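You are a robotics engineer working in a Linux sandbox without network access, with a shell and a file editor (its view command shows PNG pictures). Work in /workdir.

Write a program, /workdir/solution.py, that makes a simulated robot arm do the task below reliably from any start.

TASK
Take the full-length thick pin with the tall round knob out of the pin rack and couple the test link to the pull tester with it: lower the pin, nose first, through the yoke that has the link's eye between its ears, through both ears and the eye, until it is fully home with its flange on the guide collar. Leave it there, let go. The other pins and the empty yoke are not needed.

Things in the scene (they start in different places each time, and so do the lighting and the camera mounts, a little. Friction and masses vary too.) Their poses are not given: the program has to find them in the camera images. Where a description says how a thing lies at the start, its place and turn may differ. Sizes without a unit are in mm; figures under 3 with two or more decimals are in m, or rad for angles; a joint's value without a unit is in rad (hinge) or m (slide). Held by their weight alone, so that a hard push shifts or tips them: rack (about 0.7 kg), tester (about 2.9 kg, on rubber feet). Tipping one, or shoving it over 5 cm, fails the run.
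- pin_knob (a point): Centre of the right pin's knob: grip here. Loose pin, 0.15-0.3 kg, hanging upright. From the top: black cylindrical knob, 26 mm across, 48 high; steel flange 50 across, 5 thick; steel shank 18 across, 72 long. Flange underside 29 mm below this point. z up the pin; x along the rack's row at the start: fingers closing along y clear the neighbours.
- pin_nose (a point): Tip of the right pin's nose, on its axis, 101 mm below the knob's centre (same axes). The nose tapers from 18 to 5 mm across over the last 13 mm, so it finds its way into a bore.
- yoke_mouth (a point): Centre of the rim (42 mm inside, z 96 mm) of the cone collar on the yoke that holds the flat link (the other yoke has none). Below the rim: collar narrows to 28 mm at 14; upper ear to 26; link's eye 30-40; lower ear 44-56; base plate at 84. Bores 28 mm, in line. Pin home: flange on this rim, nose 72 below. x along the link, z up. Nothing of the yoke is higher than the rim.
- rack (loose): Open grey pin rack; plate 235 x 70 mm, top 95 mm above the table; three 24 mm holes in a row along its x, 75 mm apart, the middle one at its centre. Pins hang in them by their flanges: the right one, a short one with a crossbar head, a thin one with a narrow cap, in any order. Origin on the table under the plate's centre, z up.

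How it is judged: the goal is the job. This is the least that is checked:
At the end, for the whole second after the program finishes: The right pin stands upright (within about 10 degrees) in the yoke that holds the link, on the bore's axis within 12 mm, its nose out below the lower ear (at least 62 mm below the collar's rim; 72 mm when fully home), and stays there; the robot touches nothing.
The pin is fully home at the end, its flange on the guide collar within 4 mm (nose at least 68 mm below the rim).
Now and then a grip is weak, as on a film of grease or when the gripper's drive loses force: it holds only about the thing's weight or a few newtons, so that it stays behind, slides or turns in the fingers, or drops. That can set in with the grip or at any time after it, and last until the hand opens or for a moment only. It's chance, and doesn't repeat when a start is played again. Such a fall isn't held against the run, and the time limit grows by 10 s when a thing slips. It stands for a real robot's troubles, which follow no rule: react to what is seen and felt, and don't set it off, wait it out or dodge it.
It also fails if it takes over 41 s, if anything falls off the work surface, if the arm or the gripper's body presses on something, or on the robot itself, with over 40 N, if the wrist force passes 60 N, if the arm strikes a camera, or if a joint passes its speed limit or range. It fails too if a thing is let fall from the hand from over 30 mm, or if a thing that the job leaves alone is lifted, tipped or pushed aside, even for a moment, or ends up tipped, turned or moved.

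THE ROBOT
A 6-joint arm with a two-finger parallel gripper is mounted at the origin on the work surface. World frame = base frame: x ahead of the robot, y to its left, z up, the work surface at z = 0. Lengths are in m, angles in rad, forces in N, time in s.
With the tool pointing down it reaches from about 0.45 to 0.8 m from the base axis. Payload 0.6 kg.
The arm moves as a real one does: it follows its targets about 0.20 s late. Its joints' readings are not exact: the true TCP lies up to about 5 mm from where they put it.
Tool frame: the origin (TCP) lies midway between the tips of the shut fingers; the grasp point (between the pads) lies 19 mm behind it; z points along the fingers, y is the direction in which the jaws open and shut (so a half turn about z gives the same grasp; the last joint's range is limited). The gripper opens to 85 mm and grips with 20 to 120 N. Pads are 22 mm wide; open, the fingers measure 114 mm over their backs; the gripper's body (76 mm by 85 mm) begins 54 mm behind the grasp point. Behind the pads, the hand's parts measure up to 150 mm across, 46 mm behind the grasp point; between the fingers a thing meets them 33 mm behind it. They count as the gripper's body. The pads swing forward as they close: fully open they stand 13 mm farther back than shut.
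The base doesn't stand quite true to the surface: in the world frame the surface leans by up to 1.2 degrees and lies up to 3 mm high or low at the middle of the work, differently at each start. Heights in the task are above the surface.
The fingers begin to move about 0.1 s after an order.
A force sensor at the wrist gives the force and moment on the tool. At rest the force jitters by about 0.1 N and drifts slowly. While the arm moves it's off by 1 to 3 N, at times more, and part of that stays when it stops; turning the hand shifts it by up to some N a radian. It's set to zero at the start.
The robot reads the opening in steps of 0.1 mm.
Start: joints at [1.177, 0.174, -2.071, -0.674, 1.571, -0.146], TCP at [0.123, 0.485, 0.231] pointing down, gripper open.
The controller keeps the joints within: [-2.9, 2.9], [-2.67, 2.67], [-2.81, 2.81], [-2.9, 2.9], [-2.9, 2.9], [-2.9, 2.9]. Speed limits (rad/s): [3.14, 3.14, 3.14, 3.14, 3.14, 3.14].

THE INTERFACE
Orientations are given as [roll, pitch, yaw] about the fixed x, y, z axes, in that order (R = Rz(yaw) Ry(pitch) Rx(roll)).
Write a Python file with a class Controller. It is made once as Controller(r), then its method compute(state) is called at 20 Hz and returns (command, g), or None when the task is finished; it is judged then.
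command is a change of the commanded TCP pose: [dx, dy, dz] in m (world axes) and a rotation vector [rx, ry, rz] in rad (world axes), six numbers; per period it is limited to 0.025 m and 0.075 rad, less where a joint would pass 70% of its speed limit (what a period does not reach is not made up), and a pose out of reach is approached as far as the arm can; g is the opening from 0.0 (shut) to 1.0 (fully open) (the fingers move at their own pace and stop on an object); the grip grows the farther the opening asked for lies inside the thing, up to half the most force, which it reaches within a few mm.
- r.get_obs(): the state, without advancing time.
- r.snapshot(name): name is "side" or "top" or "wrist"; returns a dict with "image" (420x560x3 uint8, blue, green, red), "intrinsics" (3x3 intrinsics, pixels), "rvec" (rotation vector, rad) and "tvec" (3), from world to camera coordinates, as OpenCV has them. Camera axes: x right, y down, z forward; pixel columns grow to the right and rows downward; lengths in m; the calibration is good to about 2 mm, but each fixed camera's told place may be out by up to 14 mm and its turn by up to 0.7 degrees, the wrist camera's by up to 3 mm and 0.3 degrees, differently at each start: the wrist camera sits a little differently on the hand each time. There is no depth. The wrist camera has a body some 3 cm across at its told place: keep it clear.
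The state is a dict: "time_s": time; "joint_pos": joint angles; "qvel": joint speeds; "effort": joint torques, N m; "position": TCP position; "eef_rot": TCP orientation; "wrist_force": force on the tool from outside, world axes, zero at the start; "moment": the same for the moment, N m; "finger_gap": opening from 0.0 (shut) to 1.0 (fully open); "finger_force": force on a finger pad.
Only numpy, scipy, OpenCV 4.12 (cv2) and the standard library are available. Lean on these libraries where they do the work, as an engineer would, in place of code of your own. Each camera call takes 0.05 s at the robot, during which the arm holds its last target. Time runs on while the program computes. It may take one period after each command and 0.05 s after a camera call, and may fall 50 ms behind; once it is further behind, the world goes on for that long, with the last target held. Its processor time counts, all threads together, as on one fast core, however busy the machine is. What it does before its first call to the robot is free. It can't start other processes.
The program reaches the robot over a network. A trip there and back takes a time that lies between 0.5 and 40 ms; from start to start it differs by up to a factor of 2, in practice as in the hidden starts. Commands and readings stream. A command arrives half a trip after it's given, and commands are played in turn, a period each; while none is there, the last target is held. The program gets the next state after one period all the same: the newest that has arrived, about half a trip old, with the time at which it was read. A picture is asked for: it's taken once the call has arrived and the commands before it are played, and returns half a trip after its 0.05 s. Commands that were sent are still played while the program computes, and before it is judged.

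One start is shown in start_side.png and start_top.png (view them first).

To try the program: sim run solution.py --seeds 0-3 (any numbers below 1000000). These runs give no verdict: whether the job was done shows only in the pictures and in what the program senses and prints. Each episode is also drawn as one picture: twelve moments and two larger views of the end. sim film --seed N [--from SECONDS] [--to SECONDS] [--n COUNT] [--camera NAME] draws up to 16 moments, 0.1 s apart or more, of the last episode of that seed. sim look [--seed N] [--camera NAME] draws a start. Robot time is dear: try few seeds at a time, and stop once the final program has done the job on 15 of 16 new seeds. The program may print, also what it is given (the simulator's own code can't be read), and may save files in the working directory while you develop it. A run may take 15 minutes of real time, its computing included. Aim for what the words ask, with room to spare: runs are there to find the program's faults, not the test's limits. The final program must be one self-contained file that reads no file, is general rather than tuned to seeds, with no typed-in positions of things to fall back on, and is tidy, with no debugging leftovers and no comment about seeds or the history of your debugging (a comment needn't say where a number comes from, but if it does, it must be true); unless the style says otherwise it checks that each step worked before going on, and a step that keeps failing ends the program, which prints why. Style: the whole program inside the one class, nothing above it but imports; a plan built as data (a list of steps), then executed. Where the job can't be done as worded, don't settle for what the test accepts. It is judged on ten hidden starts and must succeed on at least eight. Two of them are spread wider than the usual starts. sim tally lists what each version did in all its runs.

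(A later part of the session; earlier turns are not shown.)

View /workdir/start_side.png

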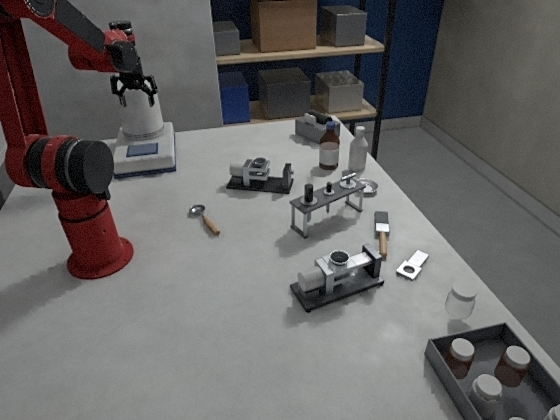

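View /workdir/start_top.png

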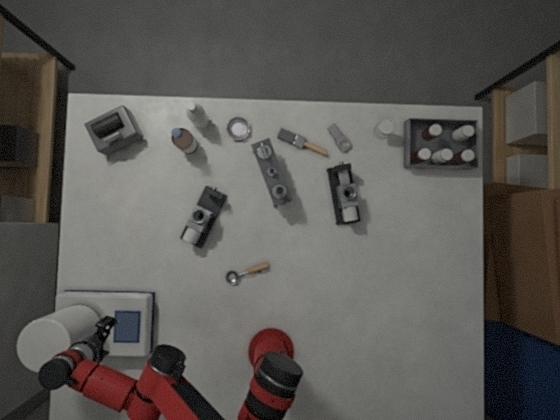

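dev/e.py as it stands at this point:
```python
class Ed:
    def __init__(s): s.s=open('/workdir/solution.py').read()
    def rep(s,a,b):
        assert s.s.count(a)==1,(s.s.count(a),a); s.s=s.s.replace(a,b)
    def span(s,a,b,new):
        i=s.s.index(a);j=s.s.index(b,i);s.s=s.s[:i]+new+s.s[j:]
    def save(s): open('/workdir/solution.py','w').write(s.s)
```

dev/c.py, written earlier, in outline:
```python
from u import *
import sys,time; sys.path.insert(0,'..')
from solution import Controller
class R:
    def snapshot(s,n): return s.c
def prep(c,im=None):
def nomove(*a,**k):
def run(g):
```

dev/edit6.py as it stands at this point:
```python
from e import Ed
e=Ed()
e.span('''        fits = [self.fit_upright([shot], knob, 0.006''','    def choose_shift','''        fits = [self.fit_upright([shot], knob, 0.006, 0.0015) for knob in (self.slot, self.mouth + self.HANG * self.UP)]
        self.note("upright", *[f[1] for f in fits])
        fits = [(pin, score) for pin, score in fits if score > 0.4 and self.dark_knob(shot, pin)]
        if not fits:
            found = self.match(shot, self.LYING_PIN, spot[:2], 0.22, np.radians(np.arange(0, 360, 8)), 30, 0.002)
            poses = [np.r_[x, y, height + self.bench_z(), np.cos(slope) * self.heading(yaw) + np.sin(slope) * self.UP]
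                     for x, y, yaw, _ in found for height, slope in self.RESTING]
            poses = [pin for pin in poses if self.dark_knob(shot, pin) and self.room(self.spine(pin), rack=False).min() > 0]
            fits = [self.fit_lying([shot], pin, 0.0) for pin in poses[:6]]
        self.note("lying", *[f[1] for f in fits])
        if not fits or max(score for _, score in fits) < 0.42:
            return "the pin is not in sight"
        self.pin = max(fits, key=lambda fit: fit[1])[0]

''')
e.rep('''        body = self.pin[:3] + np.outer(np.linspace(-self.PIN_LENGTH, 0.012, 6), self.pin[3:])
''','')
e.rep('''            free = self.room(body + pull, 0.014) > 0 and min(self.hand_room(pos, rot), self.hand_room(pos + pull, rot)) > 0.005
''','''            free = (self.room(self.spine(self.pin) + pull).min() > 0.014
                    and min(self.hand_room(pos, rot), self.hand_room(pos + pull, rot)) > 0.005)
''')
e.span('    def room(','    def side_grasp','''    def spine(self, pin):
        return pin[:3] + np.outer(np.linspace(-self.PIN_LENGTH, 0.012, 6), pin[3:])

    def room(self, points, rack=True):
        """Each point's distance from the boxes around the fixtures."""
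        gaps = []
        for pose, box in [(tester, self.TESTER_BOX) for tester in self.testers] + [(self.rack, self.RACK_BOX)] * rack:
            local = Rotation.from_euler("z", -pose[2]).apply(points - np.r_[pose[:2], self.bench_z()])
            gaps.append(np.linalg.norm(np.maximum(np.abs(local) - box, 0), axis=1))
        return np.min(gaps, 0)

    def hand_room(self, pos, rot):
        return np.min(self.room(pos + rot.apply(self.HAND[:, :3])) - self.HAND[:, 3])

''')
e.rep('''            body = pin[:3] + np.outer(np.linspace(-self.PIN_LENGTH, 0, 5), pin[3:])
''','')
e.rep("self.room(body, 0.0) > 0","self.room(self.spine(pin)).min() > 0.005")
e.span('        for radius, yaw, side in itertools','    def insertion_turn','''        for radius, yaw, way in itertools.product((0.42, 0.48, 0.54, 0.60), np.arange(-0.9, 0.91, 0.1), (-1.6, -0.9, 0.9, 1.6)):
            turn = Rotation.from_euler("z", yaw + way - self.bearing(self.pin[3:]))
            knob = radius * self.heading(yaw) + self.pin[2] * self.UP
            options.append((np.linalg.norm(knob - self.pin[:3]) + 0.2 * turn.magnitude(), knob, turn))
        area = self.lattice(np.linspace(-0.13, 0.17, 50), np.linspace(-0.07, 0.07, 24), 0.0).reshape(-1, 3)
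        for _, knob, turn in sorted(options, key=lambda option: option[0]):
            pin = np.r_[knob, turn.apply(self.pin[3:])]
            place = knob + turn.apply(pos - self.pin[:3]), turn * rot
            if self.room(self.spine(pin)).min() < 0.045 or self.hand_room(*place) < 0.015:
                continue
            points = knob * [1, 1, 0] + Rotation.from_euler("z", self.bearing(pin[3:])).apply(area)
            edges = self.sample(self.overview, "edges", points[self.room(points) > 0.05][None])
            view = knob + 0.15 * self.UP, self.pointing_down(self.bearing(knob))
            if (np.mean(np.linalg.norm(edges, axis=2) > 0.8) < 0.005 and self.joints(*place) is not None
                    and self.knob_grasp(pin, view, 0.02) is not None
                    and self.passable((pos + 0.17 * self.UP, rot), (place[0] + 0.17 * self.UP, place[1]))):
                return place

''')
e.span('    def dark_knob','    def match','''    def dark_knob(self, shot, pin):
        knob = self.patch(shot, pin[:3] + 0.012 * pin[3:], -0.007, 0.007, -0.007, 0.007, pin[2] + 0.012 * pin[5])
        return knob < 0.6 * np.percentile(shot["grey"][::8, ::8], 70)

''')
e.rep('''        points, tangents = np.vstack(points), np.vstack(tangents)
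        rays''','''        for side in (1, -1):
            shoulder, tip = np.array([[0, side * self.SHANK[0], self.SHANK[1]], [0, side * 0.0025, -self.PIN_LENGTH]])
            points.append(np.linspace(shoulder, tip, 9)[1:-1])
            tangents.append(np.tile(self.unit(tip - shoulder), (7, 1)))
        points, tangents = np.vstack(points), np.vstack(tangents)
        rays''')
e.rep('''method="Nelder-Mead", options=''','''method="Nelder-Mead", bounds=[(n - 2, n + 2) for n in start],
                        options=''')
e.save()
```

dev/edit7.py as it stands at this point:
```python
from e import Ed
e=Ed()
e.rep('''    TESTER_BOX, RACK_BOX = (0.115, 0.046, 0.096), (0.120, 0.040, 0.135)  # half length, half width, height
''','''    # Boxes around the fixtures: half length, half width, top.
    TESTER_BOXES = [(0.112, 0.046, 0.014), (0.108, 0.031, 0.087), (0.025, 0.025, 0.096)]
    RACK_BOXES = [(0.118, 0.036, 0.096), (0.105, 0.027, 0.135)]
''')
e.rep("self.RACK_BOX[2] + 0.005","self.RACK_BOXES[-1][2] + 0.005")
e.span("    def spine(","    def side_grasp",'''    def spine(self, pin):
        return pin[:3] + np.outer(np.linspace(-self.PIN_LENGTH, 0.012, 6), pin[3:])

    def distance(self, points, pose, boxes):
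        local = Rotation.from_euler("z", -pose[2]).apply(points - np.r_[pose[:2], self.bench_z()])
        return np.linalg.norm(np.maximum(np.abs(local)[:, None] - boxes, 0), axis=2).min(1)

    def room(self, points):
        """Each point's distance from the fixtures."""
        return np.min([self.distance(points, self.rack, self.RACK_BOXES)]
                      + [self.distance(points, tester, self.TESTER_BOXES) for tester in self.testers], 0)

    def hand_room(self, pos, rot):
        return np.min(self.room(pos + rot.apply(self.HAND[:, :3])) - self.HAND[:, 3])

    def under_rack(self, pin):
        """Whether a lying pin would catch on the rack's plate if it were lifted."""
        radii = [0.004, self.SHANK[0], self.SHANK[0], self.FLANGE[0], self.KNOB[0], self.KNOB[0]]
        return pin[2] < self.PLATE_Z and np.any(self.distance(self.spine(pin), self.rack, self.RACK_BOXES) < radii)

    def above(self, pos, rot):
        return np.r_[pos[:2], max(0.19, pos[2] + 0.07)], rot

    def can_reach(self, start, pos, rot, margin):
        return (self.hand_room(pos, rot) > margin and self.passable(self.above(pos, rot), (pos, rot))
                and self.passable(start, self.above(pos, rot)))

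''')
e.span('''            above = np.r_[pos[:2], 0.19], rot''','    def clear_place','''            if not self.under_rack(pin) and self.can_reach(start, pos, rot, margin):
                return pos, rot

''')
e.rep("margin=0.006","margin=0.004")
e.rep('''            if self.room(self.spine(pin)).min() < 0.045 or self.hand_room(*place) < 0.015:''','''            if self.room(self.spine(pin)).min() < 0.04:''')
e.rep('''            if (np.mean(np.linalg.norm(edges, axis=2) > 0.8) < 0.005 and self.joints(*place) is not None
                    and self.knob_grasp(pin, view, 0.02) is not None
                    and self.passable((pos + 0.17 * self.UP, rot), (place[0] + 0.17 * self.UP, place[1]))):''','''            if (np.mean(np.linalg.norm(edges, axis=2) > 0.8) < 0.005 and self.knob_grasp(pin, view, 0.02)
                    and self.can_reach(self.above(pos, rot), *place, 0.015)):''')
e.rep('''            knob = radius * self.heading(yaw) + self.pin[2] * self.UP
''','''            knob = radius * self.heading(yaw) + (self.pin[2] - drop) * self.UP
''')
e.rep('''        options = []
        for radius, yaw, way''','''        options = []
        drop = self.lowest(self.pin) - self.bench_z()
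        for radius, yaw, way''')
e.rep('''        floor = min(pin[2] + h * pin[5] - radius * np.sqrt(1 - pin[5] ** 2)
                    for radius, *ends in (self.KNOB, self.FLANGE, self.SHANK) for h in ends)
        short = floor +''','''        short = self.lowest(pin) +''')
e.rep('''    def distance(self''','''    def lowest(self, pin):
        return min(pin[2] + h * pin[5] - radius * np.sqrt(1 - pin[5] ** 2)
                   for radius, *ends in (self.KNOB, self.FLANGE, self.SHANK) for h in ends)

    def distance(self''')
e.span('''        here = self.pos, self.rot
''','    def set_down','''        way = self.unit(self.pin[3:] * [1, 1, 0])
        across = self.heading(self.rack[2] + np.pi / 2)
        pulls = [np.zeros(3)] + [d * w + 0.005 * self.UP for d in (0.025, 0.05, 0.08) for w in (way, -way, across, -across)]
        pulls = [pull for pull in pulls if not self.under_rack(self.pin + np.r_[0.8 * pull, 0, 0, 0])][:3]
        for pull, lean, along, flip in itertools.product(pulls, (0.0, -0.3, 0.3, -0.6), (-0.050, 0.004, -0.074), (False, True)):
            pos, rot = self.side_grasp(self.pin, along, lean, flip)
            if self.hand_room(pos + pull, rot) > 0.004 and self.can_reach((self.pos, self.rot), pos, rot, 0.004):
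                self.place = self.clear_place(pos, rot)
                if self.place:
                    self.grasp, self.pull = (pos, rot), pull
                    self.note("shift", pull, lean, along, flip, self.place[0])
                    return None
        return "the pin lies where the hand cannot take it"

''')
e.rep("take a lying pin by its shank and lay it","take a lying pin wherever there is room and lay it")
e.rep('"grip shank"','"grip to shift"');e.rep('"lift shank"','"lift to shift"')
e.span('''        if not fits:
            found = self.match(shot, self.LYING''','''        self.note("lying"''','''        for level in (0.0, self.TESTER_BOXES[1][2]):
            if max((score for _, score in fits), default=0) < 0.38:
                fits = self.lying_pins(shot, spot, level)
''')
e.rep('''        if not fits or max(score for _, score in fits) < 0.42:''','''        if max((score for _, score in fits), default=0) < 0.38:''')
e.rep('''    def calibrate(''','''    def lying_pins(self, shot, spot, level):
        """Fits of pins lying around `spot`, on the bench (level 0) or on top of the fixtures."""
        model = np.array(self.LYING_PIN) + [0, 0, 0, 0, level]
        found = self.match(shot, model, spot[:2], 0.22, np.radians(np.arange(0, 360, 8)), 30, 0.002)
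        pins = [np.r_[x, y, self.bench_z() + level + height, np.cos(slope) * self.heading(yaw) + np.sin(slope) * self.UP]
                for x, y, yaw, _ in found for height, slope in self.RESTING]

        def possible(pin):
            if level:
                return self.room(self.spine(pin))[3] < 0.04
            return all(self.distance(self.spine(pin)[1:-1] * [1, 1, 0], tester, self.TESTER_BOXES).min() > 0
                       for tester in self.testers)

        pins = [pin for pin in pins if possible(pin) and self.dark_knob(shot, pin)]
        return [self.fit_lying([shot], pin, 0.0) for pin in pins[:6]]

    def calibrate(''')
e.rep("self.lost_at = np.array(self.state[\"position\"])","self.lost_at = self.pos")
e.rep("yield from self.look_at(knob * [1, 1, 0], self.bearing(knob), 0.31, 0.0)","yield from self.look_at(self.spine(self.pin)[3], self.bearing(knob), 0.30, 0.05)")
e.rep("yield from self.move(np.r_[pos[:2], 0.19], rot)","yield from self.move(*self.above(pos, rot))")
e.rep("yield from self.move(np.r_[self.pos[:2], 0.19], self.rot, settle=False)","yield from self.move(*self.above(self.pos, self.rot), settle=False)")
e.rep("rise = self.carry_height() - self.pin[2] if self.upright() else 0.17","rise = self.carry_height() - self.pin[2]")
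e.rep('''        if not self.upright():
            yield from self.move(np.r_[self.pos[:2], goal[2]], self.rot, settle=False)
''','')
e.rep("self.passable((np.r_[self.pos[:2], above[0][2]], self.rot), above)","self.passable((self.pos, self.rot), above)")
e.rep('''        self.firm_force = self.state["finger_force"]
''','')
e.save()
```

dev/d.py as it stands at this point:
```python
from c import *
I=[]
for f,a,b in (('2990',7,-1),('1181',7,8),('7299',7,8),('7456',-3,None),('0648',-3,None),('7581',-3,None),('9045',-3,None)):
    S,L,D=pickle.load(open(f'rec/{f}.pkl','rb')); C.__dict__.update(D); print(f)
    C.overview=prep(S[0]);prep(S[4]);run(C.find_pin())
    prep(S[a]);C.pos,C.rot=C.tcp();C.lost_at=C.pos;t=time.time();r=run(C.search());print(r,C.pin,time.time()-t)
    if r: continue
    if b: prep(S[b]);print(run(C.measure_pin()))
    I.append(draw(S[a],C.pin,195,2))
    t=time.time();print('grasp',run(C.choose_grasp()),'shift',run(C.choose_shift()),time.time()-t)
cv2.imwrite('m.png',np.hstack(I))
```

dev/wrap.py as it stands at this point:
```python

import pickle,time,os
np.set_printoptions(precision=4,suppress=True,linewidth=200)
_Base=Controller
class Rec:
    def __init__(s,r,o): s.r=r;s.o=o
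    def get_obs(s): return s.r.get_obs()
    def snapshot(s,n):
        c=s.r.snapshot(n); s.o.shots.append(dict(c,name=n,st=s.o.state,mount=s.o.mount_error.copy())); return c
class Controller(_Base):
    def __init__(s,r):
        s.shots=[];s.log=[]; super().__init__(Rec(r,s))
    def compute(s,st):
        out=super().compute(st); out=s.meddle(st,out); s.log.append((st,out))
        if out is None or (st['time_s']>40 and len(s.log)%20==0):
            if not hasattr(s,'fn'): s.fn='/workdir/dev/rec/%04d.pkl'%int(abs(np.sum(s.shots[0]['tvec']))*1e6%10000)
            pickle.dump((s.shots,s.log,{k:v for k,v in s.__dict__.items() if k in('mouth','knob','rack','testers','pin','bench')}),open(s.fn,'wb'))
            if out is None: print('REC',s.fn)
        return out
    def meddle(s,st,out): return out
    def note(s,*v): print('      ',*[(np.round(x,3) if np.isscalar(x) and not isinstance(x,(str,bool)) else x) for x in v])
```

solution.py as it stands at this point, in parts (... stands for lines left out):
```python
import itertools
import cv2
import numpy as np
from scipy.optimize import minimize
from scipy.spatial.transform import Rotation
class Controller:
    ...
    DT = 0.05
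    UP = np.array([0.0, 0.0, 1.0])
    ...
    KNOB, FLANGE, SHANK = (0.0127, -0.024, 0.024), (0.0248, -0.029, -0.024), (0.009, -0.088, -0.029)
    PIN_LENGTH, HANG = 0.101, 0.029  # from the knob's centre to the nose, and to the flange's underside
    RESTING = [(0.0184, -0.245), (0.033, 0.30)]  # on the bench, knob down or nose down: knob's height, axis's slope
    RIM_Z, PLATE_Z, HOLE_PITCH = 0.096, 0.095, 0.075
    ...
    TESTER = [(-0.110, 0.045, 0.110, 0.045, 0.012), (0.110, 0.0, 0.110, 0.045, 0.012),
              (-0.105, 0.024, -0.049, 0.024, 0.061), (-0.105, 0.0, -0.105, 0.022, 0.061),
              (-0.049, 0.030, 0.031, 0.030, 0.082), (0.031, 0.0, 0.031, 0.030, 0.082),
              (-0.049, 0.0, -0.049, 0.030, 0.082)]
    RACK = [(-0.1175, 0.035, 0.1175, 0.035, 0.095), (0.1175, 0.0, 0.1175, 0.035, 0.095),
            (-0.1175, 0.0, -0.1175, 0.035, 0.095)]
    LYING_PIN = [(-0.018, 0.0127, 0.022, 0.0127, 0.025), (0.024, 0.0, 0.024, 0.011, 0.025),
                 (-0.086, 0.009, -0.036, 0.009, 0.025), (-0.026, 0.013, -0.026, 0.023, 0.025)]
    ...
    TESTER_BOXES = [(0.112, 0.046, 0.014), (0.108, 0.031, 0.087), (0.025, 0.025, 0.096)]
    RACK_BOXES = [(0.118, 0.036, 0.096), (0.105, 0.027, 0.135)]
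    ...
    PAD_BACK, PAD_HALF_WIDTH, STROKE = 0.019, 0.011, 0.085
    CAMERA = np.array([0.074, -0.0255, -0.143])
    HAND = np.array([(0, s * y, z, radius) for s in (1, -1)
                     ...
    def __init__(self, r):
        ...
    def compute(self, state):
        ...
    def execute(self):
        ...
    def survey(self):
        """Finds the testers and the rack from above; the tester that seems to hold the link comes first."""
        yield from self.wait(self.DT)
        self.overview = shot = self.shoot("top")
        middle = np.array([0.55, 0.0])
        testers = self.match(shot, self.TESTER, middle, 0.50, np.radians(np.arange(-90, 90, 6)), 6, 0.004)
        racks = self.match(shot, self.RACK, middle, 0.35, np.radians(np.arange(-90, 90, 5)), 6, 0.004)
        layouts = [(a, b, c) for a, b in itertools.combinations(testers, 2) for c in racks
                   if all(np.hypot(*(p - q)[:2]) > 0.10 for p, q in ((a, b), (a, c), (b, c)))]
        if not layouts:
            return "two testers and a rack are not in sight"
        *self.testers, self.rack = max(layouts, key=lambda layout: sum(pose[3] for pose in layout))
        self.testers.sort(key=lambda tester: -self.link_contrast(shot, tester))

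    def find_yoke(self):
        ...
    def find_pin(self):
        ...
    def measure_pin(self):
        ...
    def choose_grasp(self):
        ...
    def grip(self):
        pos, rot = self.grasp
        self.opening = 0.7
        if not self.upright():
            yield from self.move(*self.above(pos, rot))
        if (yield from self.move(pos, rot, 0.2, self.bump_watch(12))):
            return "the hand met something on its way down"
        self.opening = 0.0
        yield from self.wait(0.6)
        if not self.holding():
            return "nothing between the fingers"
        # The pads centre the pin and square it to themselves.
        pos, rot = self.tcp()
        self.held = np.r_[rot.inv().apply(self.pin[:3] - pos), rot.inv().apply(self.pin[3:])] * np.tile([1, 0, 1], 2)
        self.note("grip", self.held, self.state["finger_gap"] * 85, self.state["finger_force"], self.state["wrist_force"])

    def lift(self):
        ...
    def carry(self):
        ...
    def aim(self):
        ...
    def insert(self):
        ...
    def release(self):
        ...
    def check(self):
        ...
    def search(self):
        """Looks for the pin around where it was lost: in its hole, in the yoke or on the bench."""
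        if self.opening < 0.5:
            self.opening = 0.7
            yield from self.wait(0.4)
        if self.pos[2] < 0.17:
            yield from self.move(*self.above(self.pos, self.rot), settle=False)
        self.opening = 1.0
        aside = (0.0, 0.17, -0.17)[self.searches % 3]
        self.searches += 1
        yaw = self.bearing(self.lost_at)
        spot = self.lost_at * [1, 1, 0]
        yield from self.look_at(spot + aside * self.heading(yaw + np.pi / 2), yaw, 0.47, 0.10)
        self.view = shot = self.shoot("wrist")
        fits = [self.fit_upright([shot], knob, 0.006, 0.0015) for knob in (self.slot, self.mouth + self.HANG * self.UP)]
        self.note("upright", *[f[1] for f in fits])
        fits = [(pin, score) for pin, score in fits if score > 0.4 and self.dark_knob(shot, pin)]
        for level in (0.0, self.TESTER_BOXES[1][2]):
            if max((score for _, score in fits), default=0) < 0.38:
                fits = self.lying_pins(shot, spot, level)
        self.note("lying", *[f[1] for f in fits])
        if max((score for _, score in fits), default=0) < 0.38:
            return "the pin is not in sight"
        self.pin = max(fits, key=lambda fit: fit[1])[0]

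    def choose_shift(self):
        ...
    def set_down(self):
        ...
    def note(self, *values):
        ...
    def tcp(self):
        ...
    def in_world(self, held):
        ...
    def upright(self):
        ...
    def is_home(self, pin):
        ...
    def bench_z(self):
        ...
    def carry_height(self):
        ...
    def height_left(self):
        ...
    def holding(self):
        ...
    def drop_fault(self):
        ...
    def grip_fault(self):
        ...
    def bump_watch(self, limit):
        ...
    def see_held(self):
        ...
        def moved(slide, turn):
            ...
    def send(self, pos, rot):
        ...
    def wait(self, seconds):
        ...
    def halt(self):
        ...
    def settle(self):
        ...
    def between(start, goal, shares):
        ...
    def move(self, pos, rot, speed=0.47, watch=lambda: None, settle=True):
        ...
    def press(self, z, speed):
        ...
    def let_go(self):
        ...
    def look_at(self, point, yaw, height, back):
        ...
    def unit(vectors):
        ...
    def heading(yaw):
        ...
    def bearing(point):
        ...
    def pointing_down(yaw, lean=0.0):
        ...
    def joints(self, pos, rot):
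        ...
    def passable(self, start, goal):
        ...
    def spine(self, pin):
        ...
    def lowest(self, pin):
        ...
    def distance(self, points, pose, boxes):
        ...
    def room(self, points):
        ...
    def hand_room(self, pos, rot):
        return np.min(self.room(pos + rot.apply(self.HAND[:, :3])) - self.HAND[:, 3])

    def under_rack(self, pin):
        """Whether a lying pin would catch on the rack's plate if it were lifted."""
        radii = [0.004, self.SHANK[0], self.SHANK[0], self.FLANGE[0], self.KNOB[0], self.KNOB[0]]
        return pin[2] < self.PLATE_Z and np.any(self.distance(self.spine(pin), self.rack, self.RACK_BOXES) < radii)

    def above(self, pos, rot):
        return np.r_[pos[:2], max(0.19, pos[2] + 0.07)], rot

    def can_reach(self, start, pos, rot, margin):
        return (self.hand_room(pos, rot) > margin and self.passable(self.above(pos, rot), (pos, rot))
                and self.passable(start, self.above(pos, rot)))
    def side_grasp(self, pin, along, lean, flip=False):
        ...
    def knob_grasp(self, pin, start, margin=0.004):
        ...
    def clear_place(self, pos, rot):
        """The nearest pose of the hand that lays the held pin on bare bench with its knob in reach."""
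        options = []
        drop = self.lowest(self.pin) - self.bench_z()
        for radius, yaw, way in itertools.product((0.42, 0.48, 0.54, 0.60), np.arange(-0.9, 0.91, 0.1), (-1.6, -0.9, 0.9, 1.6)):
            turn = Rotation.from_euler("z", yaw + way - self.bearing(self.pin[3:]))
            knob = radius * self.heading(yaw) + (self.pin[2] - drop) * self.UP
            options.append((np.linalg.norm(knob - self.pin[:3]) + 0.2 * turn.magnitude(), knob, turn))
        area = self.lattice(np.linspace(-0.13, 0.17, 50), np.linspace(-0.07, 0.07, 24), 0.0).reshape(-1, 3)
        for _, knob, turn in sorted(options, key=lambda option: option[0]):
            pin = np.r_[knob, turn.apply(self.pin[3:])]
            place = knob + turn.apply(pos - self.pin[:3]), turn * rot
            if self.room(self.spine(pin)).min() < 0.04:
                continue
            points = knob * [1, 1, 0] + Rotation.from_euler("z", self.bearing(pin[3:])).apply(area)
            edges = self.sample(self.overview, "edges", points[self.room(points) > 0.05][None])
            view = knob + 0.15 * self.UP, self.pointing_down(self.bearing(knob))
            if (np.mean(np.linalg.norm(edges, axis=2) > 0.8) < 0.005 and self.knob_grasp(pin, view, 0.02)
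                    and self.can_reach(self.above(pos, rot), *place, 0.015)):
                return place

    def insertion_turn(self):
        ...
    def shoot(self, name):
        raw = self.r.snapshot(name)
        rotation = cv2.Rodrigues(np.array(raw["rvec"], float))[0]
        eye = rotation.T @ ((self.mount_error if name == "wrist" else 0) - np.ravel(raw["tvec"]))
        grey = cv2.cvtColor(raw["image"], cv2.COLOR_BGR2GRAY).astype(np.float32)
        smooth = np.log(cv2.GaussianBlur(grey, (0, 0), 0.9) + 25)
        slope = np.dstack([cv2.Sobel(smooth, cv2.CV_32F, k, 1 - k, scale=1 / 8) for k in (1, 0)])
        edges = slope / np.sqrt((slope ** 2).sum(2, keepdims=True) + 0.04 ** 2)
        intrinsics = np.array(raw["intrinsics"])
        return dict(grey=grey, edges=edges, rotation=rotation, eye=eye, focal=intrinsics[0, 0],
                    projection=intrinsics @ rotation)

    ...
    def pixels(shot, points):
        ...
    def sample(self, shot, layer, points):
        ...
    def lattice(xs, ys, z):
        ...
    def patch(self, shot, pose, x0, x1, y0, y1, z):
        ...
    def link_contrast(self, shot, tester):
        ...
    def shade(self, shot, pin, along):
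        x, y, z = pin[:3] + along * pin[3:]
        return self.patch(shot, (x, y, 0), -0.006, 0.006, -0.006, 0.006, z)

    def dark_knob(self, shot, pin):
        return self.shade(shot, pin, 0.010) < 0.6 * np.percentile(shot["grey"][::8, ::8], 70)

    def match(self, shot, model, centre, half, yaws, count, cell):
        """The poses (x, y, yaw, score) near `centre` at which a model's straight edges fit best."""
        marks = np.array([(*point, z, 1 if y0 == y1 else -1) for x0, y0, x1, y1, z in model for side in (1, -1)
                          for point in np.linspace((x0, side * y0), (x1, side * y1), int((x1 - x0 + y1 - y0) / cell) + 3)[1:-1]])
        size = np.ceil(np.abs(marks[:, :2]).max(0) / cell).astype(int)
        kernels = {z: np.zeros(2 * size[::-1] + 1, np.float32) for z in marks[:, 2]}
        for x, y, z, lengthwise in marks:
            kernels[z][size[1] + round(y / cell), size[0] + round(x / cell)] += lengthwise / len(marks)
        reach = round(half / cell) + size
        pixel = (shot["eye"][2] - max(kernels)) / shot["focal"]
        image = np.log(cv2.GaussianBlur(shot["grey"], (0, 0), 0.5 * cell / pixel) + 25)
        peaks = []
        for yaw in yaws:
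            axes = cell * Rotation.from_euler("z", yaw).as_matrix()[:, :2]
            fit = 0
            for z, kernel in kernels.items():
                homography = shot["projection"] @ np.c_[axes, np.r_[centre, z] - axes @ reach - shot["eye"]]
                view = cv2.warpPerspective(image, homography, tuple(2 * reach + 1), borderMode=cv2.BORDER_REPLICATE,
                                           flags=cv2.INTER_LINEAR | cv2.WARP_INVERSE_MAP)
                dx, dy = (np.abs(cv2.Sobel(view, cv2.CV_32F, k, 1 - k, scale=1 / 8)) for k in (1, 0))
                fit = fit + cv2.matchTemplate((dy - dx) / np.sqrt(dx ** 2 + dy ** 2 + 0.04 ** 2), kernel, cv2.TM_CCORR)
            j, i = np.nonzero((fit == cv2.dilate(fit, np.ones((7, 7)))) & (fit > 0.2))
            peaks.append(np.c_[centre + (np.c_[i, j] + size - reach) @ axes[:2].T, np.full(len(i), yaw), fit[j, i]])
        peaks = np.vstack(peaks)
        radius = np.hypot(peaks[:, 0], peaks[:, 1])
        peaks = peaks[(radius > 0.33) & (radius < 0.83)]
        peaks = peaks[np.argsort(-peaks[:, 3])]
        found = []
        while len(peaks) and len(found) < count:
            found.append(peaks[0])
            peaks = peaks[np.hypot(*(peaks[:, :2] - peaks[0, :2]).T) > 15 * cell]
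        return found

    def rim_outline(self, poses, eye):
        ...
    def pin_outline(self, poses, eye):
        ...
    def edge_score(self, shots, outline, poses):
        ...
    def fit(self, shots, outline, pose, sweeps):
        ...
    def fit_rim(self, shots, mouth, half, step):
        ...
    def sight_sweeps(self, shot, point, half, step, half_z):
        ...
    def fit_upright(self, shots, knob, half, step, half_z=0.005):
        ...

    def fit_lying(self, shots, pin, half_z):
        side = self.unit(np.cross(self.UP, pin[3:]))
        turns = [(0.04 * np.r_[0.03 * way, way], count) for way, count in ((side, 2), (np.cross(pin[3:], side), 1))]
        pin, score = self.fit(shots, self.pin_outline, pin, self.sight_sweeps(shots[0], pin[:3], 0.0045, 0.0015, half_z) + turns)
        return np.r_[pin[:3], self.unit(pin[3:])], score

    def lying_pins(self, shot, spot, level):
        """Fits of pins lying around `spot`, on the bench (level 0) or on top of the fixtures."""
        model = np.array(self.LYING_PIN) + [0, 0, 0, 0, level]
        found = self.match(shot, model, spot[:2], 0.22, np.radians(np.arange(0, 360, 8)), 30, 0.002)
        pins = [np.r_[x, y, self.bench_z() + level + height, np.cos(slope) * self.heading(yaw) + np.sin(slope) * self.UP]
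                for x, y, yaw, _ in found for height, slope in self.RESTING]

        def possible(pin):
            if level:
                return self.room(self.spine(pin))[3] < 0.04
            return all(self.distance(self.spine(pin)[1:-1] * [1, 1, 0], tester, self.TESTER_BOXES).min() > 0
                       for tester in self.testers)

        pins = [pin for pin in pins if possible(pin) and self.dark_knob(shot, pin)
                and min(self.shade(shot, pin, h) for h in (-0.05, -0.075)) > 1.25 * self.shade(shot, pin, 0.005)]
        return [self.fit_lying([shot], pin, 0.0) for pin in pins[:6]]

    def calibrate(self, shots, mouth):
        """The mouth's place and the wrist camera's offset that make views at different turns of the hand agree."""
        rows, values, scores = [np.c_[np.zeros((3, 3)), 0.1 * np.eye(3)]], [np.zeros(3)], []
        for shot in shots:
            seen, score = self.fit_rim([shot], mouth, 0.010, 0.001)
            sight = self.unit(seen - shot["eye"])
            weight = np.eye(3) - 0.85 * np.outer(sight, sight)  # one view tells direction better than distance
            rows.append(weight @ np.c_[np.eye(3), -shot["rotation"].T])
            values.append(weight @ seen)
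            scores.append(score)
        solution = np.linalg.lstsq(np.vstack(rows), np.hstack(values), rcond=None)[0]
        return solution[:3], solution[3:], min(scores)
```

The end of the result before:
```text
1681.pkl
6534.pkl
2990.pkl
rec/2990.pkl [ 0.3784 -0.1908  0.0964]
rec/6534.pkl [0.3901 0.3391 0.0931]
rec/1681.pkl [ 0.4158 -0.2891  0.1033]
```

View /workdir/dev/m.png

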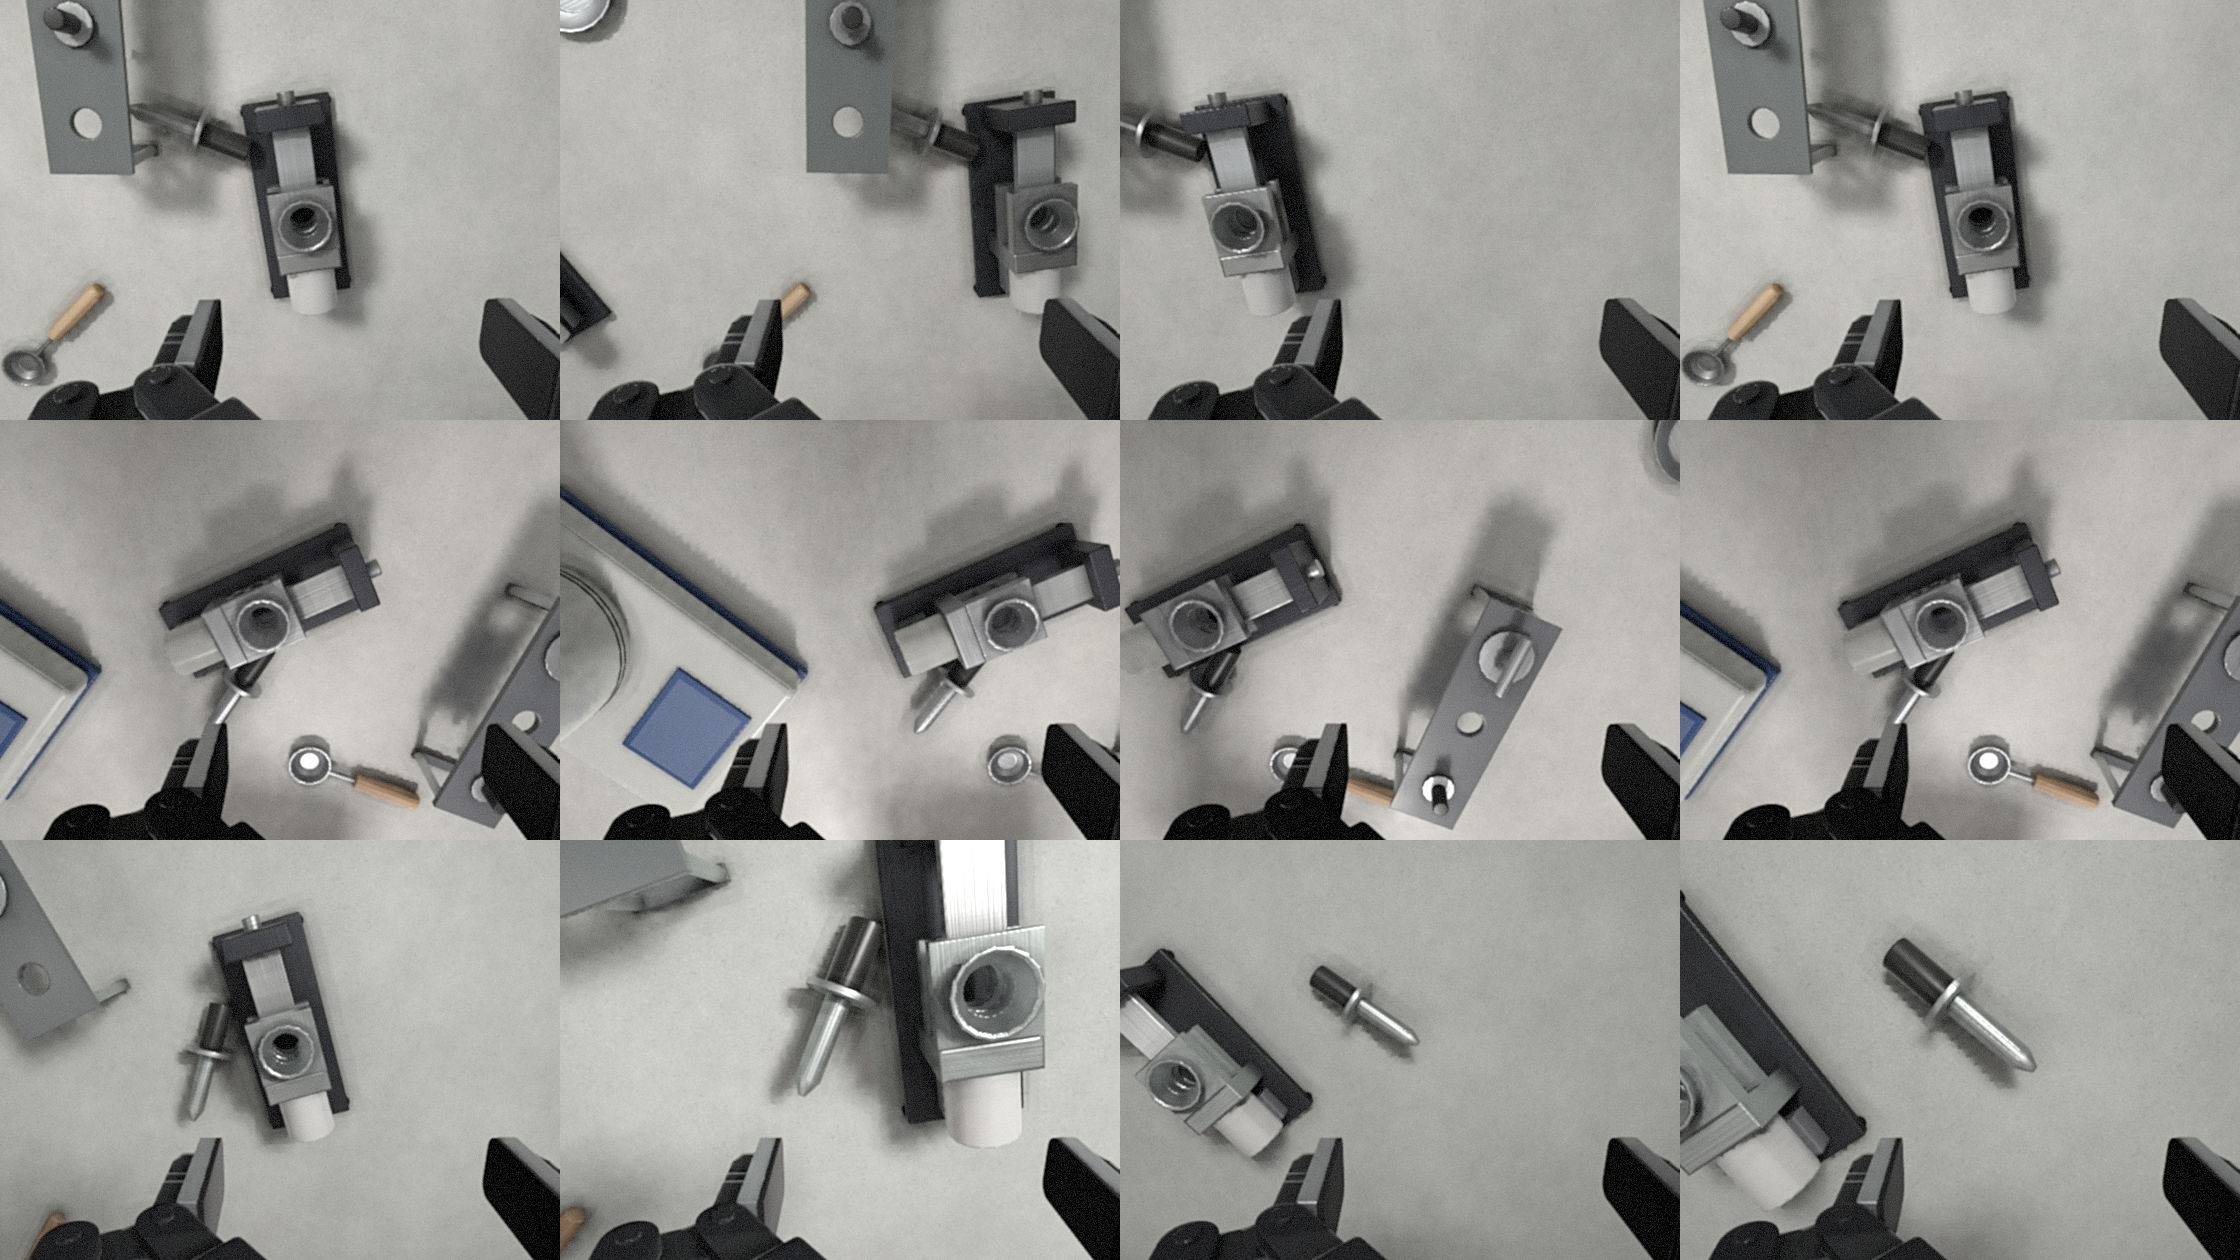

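```bash
cd /workdir; sim film --seed 10 --from 15 --to 23 --n 12 --camera wrist
```

```text
picture: /workdir/pics/part_0_10.png
```

View /workdir/pics/part_0_10.png

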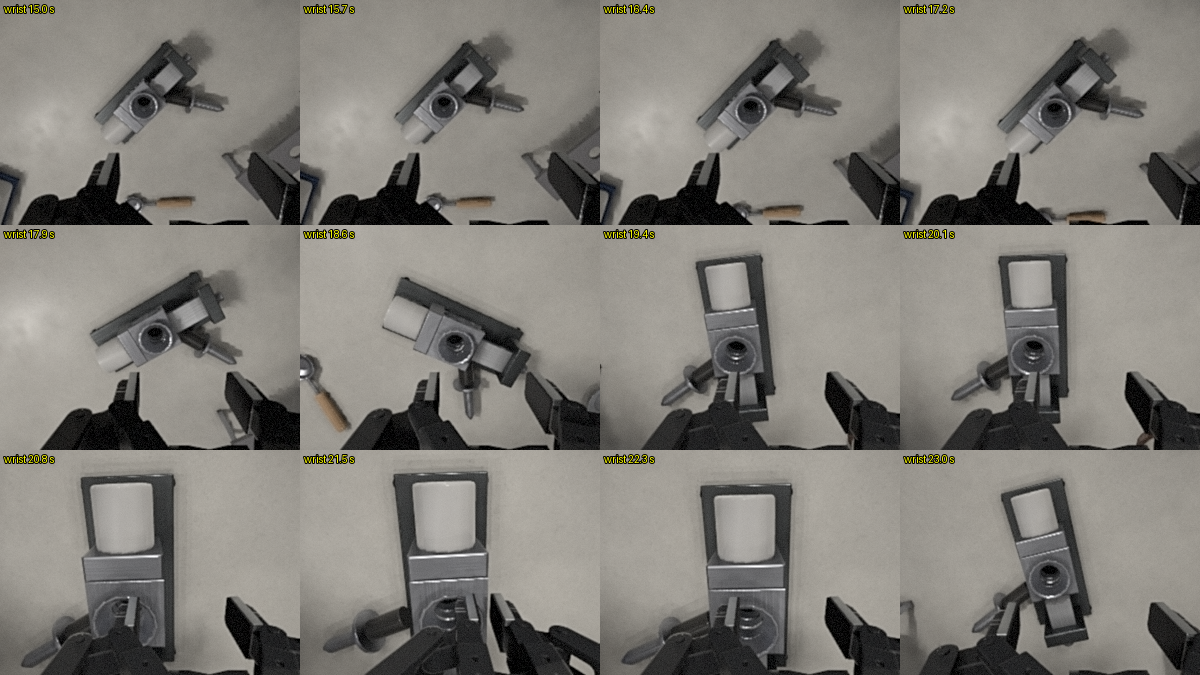

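```bash
cd /workdir/dev; cat > edit9.py <<'E'
from e import Ed
e=Ed()
e.span('''        for level in (0.0, self.TESTER_BOXES''','''        self.note("lying"''','''        fits = fits or self.lying_pins(shot, spot)
''')
e.span('    def lying_pins','    def calibrate','''    def lying_pins(self, shot, spot):
        """Fits of what may be the pin lying on the bench around `spot`: a dark knob and a brighter shank."""
        pins = []
        for x, y, yaw, _ in self.match(shot, self.LYING_PIN, spot[:2], 0.22, np.radians(np.arange(0, 360, 8)), 250, 0.002):
            knob_down, nose_down = (
                np.r_[x, y, self.bench_z() + height, np.cos(slope) * self.heading(yaw) + np.sin(slope) * self.UP]
                for height, slope in self.RESTING)
            knob, *shank = (self.shade(shot, knob_down, along) for along in (-0.005, -0.05, -0.075))
            if (min(shank) > 1.25 * knob and self.dark_knob(shot, knob_down)
                    and all(self.distance(self.spine(knob_down)[1:], tester, self.TESTER_BOXES[1:]).min() > 0
                            for tester in self.testers)):
                pins += [knob_down, nose_down]
        return [self.fit_lying([shot], pin, 0.0) for pin in pins[:8]]

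''')
e.rep('''            peaks = peaks[np.hypot(*(peaks[:, :2] - peaks[0, :2]).T) > 15 * cell]''','''            apart = peaks - peaks[0]
            peaks = peaks[(np.hypot(apart[:, 0], apart[:, 1]) > 12 * cell) | (np.cos(apart[:, 2]) < 0.9)]''')
e.rep("6)), 6, 0.004)","6)), 12, 0.004)");e.rep("5)), 6, 0.004)","5)), 10, 0.004)")
e.rep('''        return self.shade(shot, pin, 0.010) < 0.6 * np.percentile(shot["grey"][::8, ::8], 70)''','''        return self.shade(shot, pin, 0.010) < 0.6 * shot["bench"]''')
e.rep('''        return dict(grey=grey, edges=edges, rotation=rotation, eye=eye, focal=intrinsics[0, 0],
                    projection=intrinsics @ rotation)''','''        return dict(grey=grey, edges=edges, bench=np.percentile(grey[::8, ::8], 70), rotation=rotation, eye=eye,
                    focal=intrinsics[0, 0], projection=intrinsics @ rotation)''')
e.rep('''        return self.patch(shot, (x, y, 0), -0.006, 0.006, -0.006, 0.006, z)''','''        return cv2.getRectSubPix(shot["grey"], (9, 9), self.pixels(shot, np.array([x, y, z])).tolist()).mean()''')
e.rep('''        x, y, z = pin[:3] + along * pin[3:]
''','');e.rep("np.array([x, y, z])).tolist()","pin[:3] + along * pin[3:]).tolist()")
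e.rep("pin[2] < self.PLATE_Z and np.any(","np.any(")
e.rep('''        drop = self.lowest(self.pin) - self.bench_z()
''','');e.rep("(self.pin[2] - drop) * self.UP","self.pin[2] * self.UP")
e.rep("np.r_[pos[:2], max(0.19, pos[2] + 0.07)], rot","np.r_[pos[:2], 0.19], rot")
e.rep("yield from self.move(*self.above(pos, rot))","yield from self.move(*self.above(pos, rot), settle=False)")
e.save()
E
python3 edit9.py; sed -i "s/st\['time_s'\]>40 and len(s.log)%20==0/st['time_s']>39.5 and not hasattr(s,'fn')/" wrap.py
cat > d.py <<'E'
from c import *
I=[]
for f,a in (('2990',7),('2990',8),('1181',7),('7299',7),('7456',-3),('0648',-3),('7581',-3),('9045',-3),('6534',7),('6534',8),('6534',9),('1681',7),('1681',9)):
    S,L,D=pickle.load(open(f'rec/{f}.pkl','rb')); C.__dict__.update(D); print(f,a)
    C.overview=prep(S[0]);prep(S[4]);run(C.find_pin())
    prep(S[a]);C.pos,C.rot=C.tcp();C.lost_at=C.pos;t=time.time();r=run(C.search());print(r,C.pin,time.time()-t)
    if r: continue
    I.append(draw(S[a],C.pin,160,2))
    t=time.time();print('grasp',run(C.choose_grasp()),'shift',run(C.choose_shift()),time.time()-t)
while len(I)%6: I.append(I[0]*0)
cv2.imwrite('m.png',np.vstack([np.hstack(I[i:i+6]) for i in range(0,len(I),6)]))
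E
python3 d.py | grep -v -e rack -e upright
```

View /workdir/dev/m.png

```text
2990 7
     lying 0.444 0.398 0.465 0.382 0.403 0.336 0.248 0.276
None [ 0.432  -0.1722  0.0241  0.9329 -0.3002 -0.1987] 1.2718722820281982
grasp no room at the knob shift the pin lies where the hand cannot take it 0.028378725051879883
2990 8
     lying 0.258 0.308 0.018 0.037 0.416 0.359 0.255 0.178
None [ 0.4712 -0.1491  0.02   -0.6611 -0.7242 -0.1963] 1.1532952785491943
grasp no room at the knob shift the pin lies where the hand cannot take it 0.019064903259277344
1181 7
     lying 0.62 0.476 0.394 0.392 0.234 0.21 0.302 0.343
None [ 0.5002  0.3481  0.0183 -0.228  -0.9425 -0.2442] 1.1820878982543945
     shift [0. 0. 0.] 0.0 0.004 False [0.5283 0.2842 0.0041]
grasp no room at the knob shift None 0.03121662139892578
7299 7
     lying 0.219 0.208 0.217 0.229 0.07 0.086 0.177 0.169
the pin is not in sight [ 0.58   -0.0124  0.1247  0.      0.      1.    ] 1.1496775150299072
7456 -3
     lying 0.658 0.448 0.266 0.238 0.219 0.243 0.295 0.208
None [ 0.6567 -0.1452  0.0175  0.7462 -0.6279 -0.2213] 1.292679786682129
     shift [0. 0. 0.] 0.0 -0.05 False [ 0.3825 -0.339   0.0095]
grasp no room at the knob shift None 0.15546321868896484
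0648 -3
     lying 0.575 0.423 0.305 0.4 0.274 0.344 0.208 0.155
None [ 0.6758 -0.1421  0.0098  0.4847  0.8524 -0.196 ] 1.3693597316741943
     shift [-0.0124 -0.0217  0.005 ] 0.0 -0.05 False [ 0.3691 -0.2093  0.0006]
grasp no room at the knob shift None 0.04984569549560547
7581 -3
     lying 0.666 0.471 0.269 0.263 0.274 0.255 0.343 0.175
None [ 0.5007  0.0506  0.0224 -0.192  -0.9499 -0.2467] 0.927565336227417
     shift [0. 0. 0.] 0.0 -0.05 False [0.5602 0.224  0.0157]
grasp no room at the knob shift None 0.06044816970825195
9045 -3
     lying 0.224 0.159 0.248 0.23 0.255 0.167 0.239 0.182
the pin is not in sight [ 0.6362 -0.0268  0.1232  0.      0.      1.    ] 1.332385778427124
6534 7
     lying 0.363 0.326 0.32 0.308 0.1 0.233 0.22 0.249
the pin is not in sight [0.4715 0.0841 0.1183 0.     0.     1.    ] 1.2381184101104736
6534 8
     lying 0.303 0.295 0.222 0.19 0.261 0.241 0.133 0.154
the pin is not in sight [0.4715 0.0841 0.1183 0.     0.     1.    ] 1.2301626205444336
6534 9
     lying 0.357 0.29 0.251 0.287 0.217 0.247 0.326 0.243
the pin is not in sight [0.4715 0.0841 0.1183 0.     0.     1.    ] 1.1478471755981445
1681 7
     lying 0.504 0.383 0.329 0.309 0.337 0.317 0.33 0.359
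None [ 0.4601 -0.2312  0.022   0.6438 -0.7346 -0.214 ] 1.1759302616119385
     shift [0. 0. 0.] 0.0 -0.074 True [ 0.2634 -0.423   0.0188]
grasp no room at the knob shift None 0.10691165924072266
1681 9
     lying 0.663 0.487 0.297 0.312 0.199 0.231 0.224 0.171
None [ 0.3386 -0.4245  0.0225  0.9691 -0.0031 -0.2466] 1.3171675205230713
     shift [0. 0. 0.] 0.0 -0.05 False [ 0.2872 -0.423   0.0158]
grasp None shift None 0.041243791580200195
```

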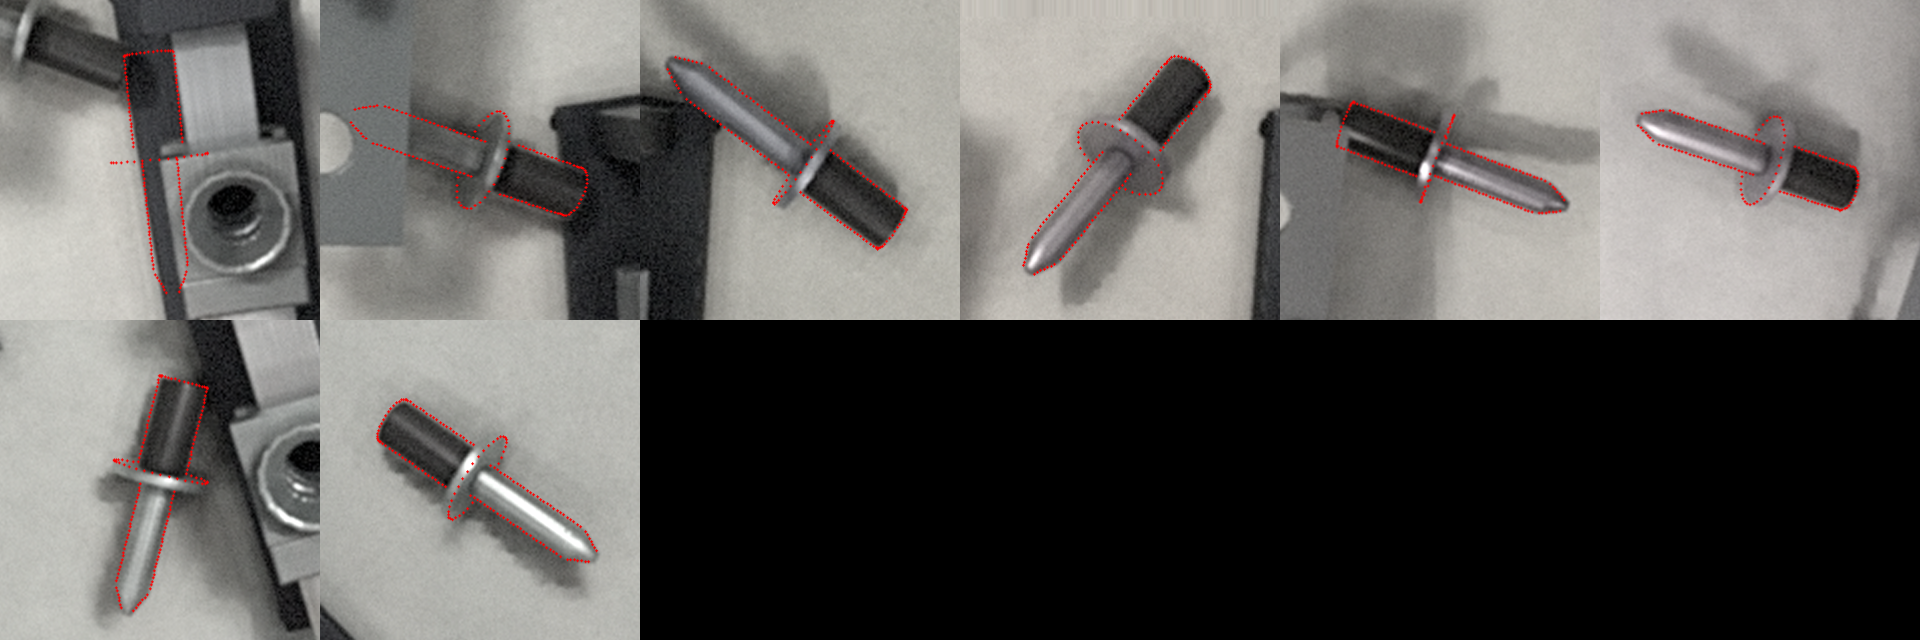

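```bash
cd /workdir/dev; cat > edit10.py <<'E'
from e import Ed
e=Ed()
e.rep('''            if (min(shank) > 1.25 * knob and self.dark_knob(shot, knob_down)
                    and all(self.distance(self.spine(knob_down)[1:], tester, self.TESTER_BOXES[1:]).min() > 0
                            for tester in self.testers)):
                pins += [knob_down, nose_down]
        return [self.fit_lying([shot], pin, 0.0) for pin in pins[:8]]''','''            if min(shank) > 1.25 * knob and self.dark_knob(shot, knob_down) and self.beside_testers(knob_down):
                pins += [knob_down, nose_down]
        return [self.fit_lying([shot], pin, 0.0) for pin in pins[:6]]''')
e.rep('''    def above(self''','''    def beside_testers(self, pin):
        """Whether a pin could be lying here, and reaches far enough out from the testers to be taken."""
        gaps = [self.distance(self.spine(pin)[1:], tester, self.TESTER_BOXES[1:]) for tester in self.testers]
        return all(gap.min() > 0 and gap.max() > 0.035 for gap in gaps)

    def above(self''')
e.rep("250, 0.002","150, 0.002")
e.save()
E
python3 edit10.py; python3 d.py | grep -e lying -e '^[0-9]' | paste - -
cat > drop3.py <<'E'

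_B2=Controller
class Controller(_B2):
    done=False
    def carry(s):
        if s.done: return (yield from super().carry())
        s.done=True
        sg=np.sign(s.mouth[1]); b=s.bearing(s.mouth)+sg*.3 if sg<0 else s.bearing(s.mouth)-.35
        if sg>0: b=-.85; sg=-1
        at=.55*s.heading(b); rot=Rotation.from_rotvec(-sg*.5*s.heading(b))*s.pointing_down(b)
        yield from s.move(at+[0,0,.22],rot,settle=False)
        yield from s.move(at+[0,0,.09],rot,settle=False)
        yield from s.wait(.2)
        s.lost_at=at+sg*.04*s.heading(b+1.57)
        return "harness drop"
E
cd ..; cat solution.py dev/wrap.py dev/drop3.py > dev/t.py;  sim run dev/t.py --seeds 13-14
```

```text
2990 7	     lying 0.403 0.336 0.16 0.192 0.238 0.207
2990 8	     lying 0.258 0.308 0.018 0.037 0.416 0.359
1181 7	     lying 0.62 0.476 0.302 0.343 0.153 0.207
7299 7	     lying 0.219 0.208 0.217 0.229 0.07 0.086
7456 -3	     lying 0.658 0.448 0.295 0.208 0.191 0.189
0648 -3	     lying 0.575 0.423 0.305 0.4 0.274 0.344
7581 -3	     lying 0.666 0.471 0.269 0.263 0.274 0.255
9045 -3	     lying 0.255 0.167 0.239 0.182 0.191 0.19
6534 7	     lying 0.363 0.326 0.32 0.308 0.1 0.233
6534 8	     lying 0.222 0.19 0.133 0.154 0.246 0.181
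6534 9	     lying 0.357 0.29 0.326 0.243 0.206 0.171
1681 7	     lying 0.504 0.383 0.337 0.317 0.278 0.355
1681 9	     lying 0.663 0.487 0.297 0.312 0.199 0.231
seed 13: ran (37.28 s, 0.91 s of it while the program computed)
  peaks (forces smoothed over 0.04 s; joint_speed as a share of its limit): {'wrist_N': 10.12, 'joint_speed': 0.55}
  printed:
      0.1 s  survey: done
           link 2.759 [ 0.4608 -0.208  -0.2094  0.4953] [ 0.4622 -0.2087  0.0995] 0.708
           mouth [ 0.4624 -0.2073  0.1011] [-0.0014 -0.0001 -0.    ] 0.679
      7.2 s  find yoke: done
           rack [ 0.5036  0.0369 -0.4014  0.7619] 0.696 0.328 0.393
      8.6 s  find pin: done
           pin [0.4336 0.0674 0.1255 0.     0.     1.    ] 0.696
      9.7 s  measure pin: done
      9.7 s  choose grasp: done
           grip [ 0.0003  0.     -0.0155 -0.0004  0.     -1.    ] 24.631 59.322 [2.6293 1.4092 1.1192]
     11.5 s  grip: done
           held [ 0.0003  0.     -0.0155 -0.0004  0.     -1.    ] 0.36 [ 0.0003  0.     -0.0155 -0.0004  0.     -1.    ] 0.36
     12.9 s  lift: done
     15.1 s  carry: harness drop
           upright 0.0 0.147
           lying 0.643 0.495 0.403 0.377 0.29 0.28
     17.1 s  search: done
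           pin [ 0.3989 -0.392   0.0164 -0.6475 -0.7291 -0.2218] 0.639
     18.6 s  measure pin: done
     18.6 s  choose grasp: done
           grip [ 0.0037  0.     -0.0071 -0.8423 -0.     -0.539 ] 24.181 59.684 [-0.7098 -0.4183 -0.0363]
     22.8 s  grip: done
     24.7 s  lift: done
     26.9 s  carry: done
           held [ 0.0037  0.     -0.0071 -0.8423 -0.     -0.539 ] 0.195 [ 0.0039  0.     -0.0079 -0.8896  0.     -0.4567] 0.417
     27.8 s  aim: done
           press [-1.7083  1.1982  8.3513] -0.001
     30.8 s  insert: done
     32.3 s  release: done
           home [-0.0134 -0.0212 -0.0051] 0.275
     32.3 s  check: the pin is not seen on the rim
           upright 0.062 0.655
           lying 0.655
     34.8 s  search: done
           pin [ 0.4646 -0.2066  0.1259  0.      0.      1.    ] 0.611
     35.9 s  measure pin: home
    The pin is home.
    REC /workdir/dev/rec/2237.pkl
seed 14: ran (34.01 s, 1.74 s of it while the program computed)
  peaks (forces smoothed over 0.04 s; joint_speed as a share of its limit): {'wrist_N': 6.17, 'joint_speed': 0.58}
  printed:
      0.1 s  survey: done
           link 2.727 [ 0.6184 -0.2343  0.3665  0.6196] [ 0.613  -0.2344  0.0959] 0.621
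           mouth [ 0.6162 -0.2342  0.0998] [ 0.     -0.0017 -0.0005] 0.593
      7.0 s  find yoke: done
           rack [0.53   0.088  0.     0.5502] 0.463 0.318 0.271
      8.5 s  find pin: done
           pin [0.4551 0.0893 0.1228 0.     0.     1.    ] 0.484
      9.7 s  measure pin: done
      9.7 s  choose grasp: done
           grip [ 0.0002  0.     -0.0155 -0.0002 -0.     -1.    ] 24.631 59.305 [-0.1429  0.7298  1.3464]
     11.6 s  grip: done
           held [ 0.0002  0.     -0.0155 -0.0002 -0.     -1.    ] 0.149 [ 0.0002  0.     -0.0165 -0.0002  0.     -1.    ] 0.231
     13.0 s  lift: done
     15.2 s  carry: harness drop
           upright 0.0 0.083
           lying 0.529 0.427 0.42 0.322 0.29 0.271
     17.3 s  search: done
           pin [ 0.428  -0.3589  0.0194 -0.5981 -0.7627 -0.2461] 0.533
     18.9 s  measure pin: done
     18.9 s  choose grasp: done
           grip [ 0.0038  0.     -0.0061 -0.8424 -0.     -0.5388] 24.069 60.546 [0.0894 0.6701 1.398 ]
     23.1 s  grip: done
     25.0 s  lift: done
     27.2 s  carry: done
           held [ 0.0038  0.     -0.0061 -0.8424 -0.     -0.5388] 0.367 [ 0.0042  0.     -0.0063 -0.8607  0.     -0.509 ] 0.522
     28.1 s  aim: done
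           press [-0.7415  0.4891  6.2213] 0.001
     31.0 s  insert: done
     32.6 s  release: done
           home [-0.0027 -0.0056 -0.0013] 0.355
     32.6 s  check: done
    The pin is home.
    REC /workdir/dev/rec/9066.pkl
seed 13 drawn, picture: /workdir/pics/film_17_13.png
seed 14 drawn, picture: /workdir/pics/film_17_14.png
2 run
```

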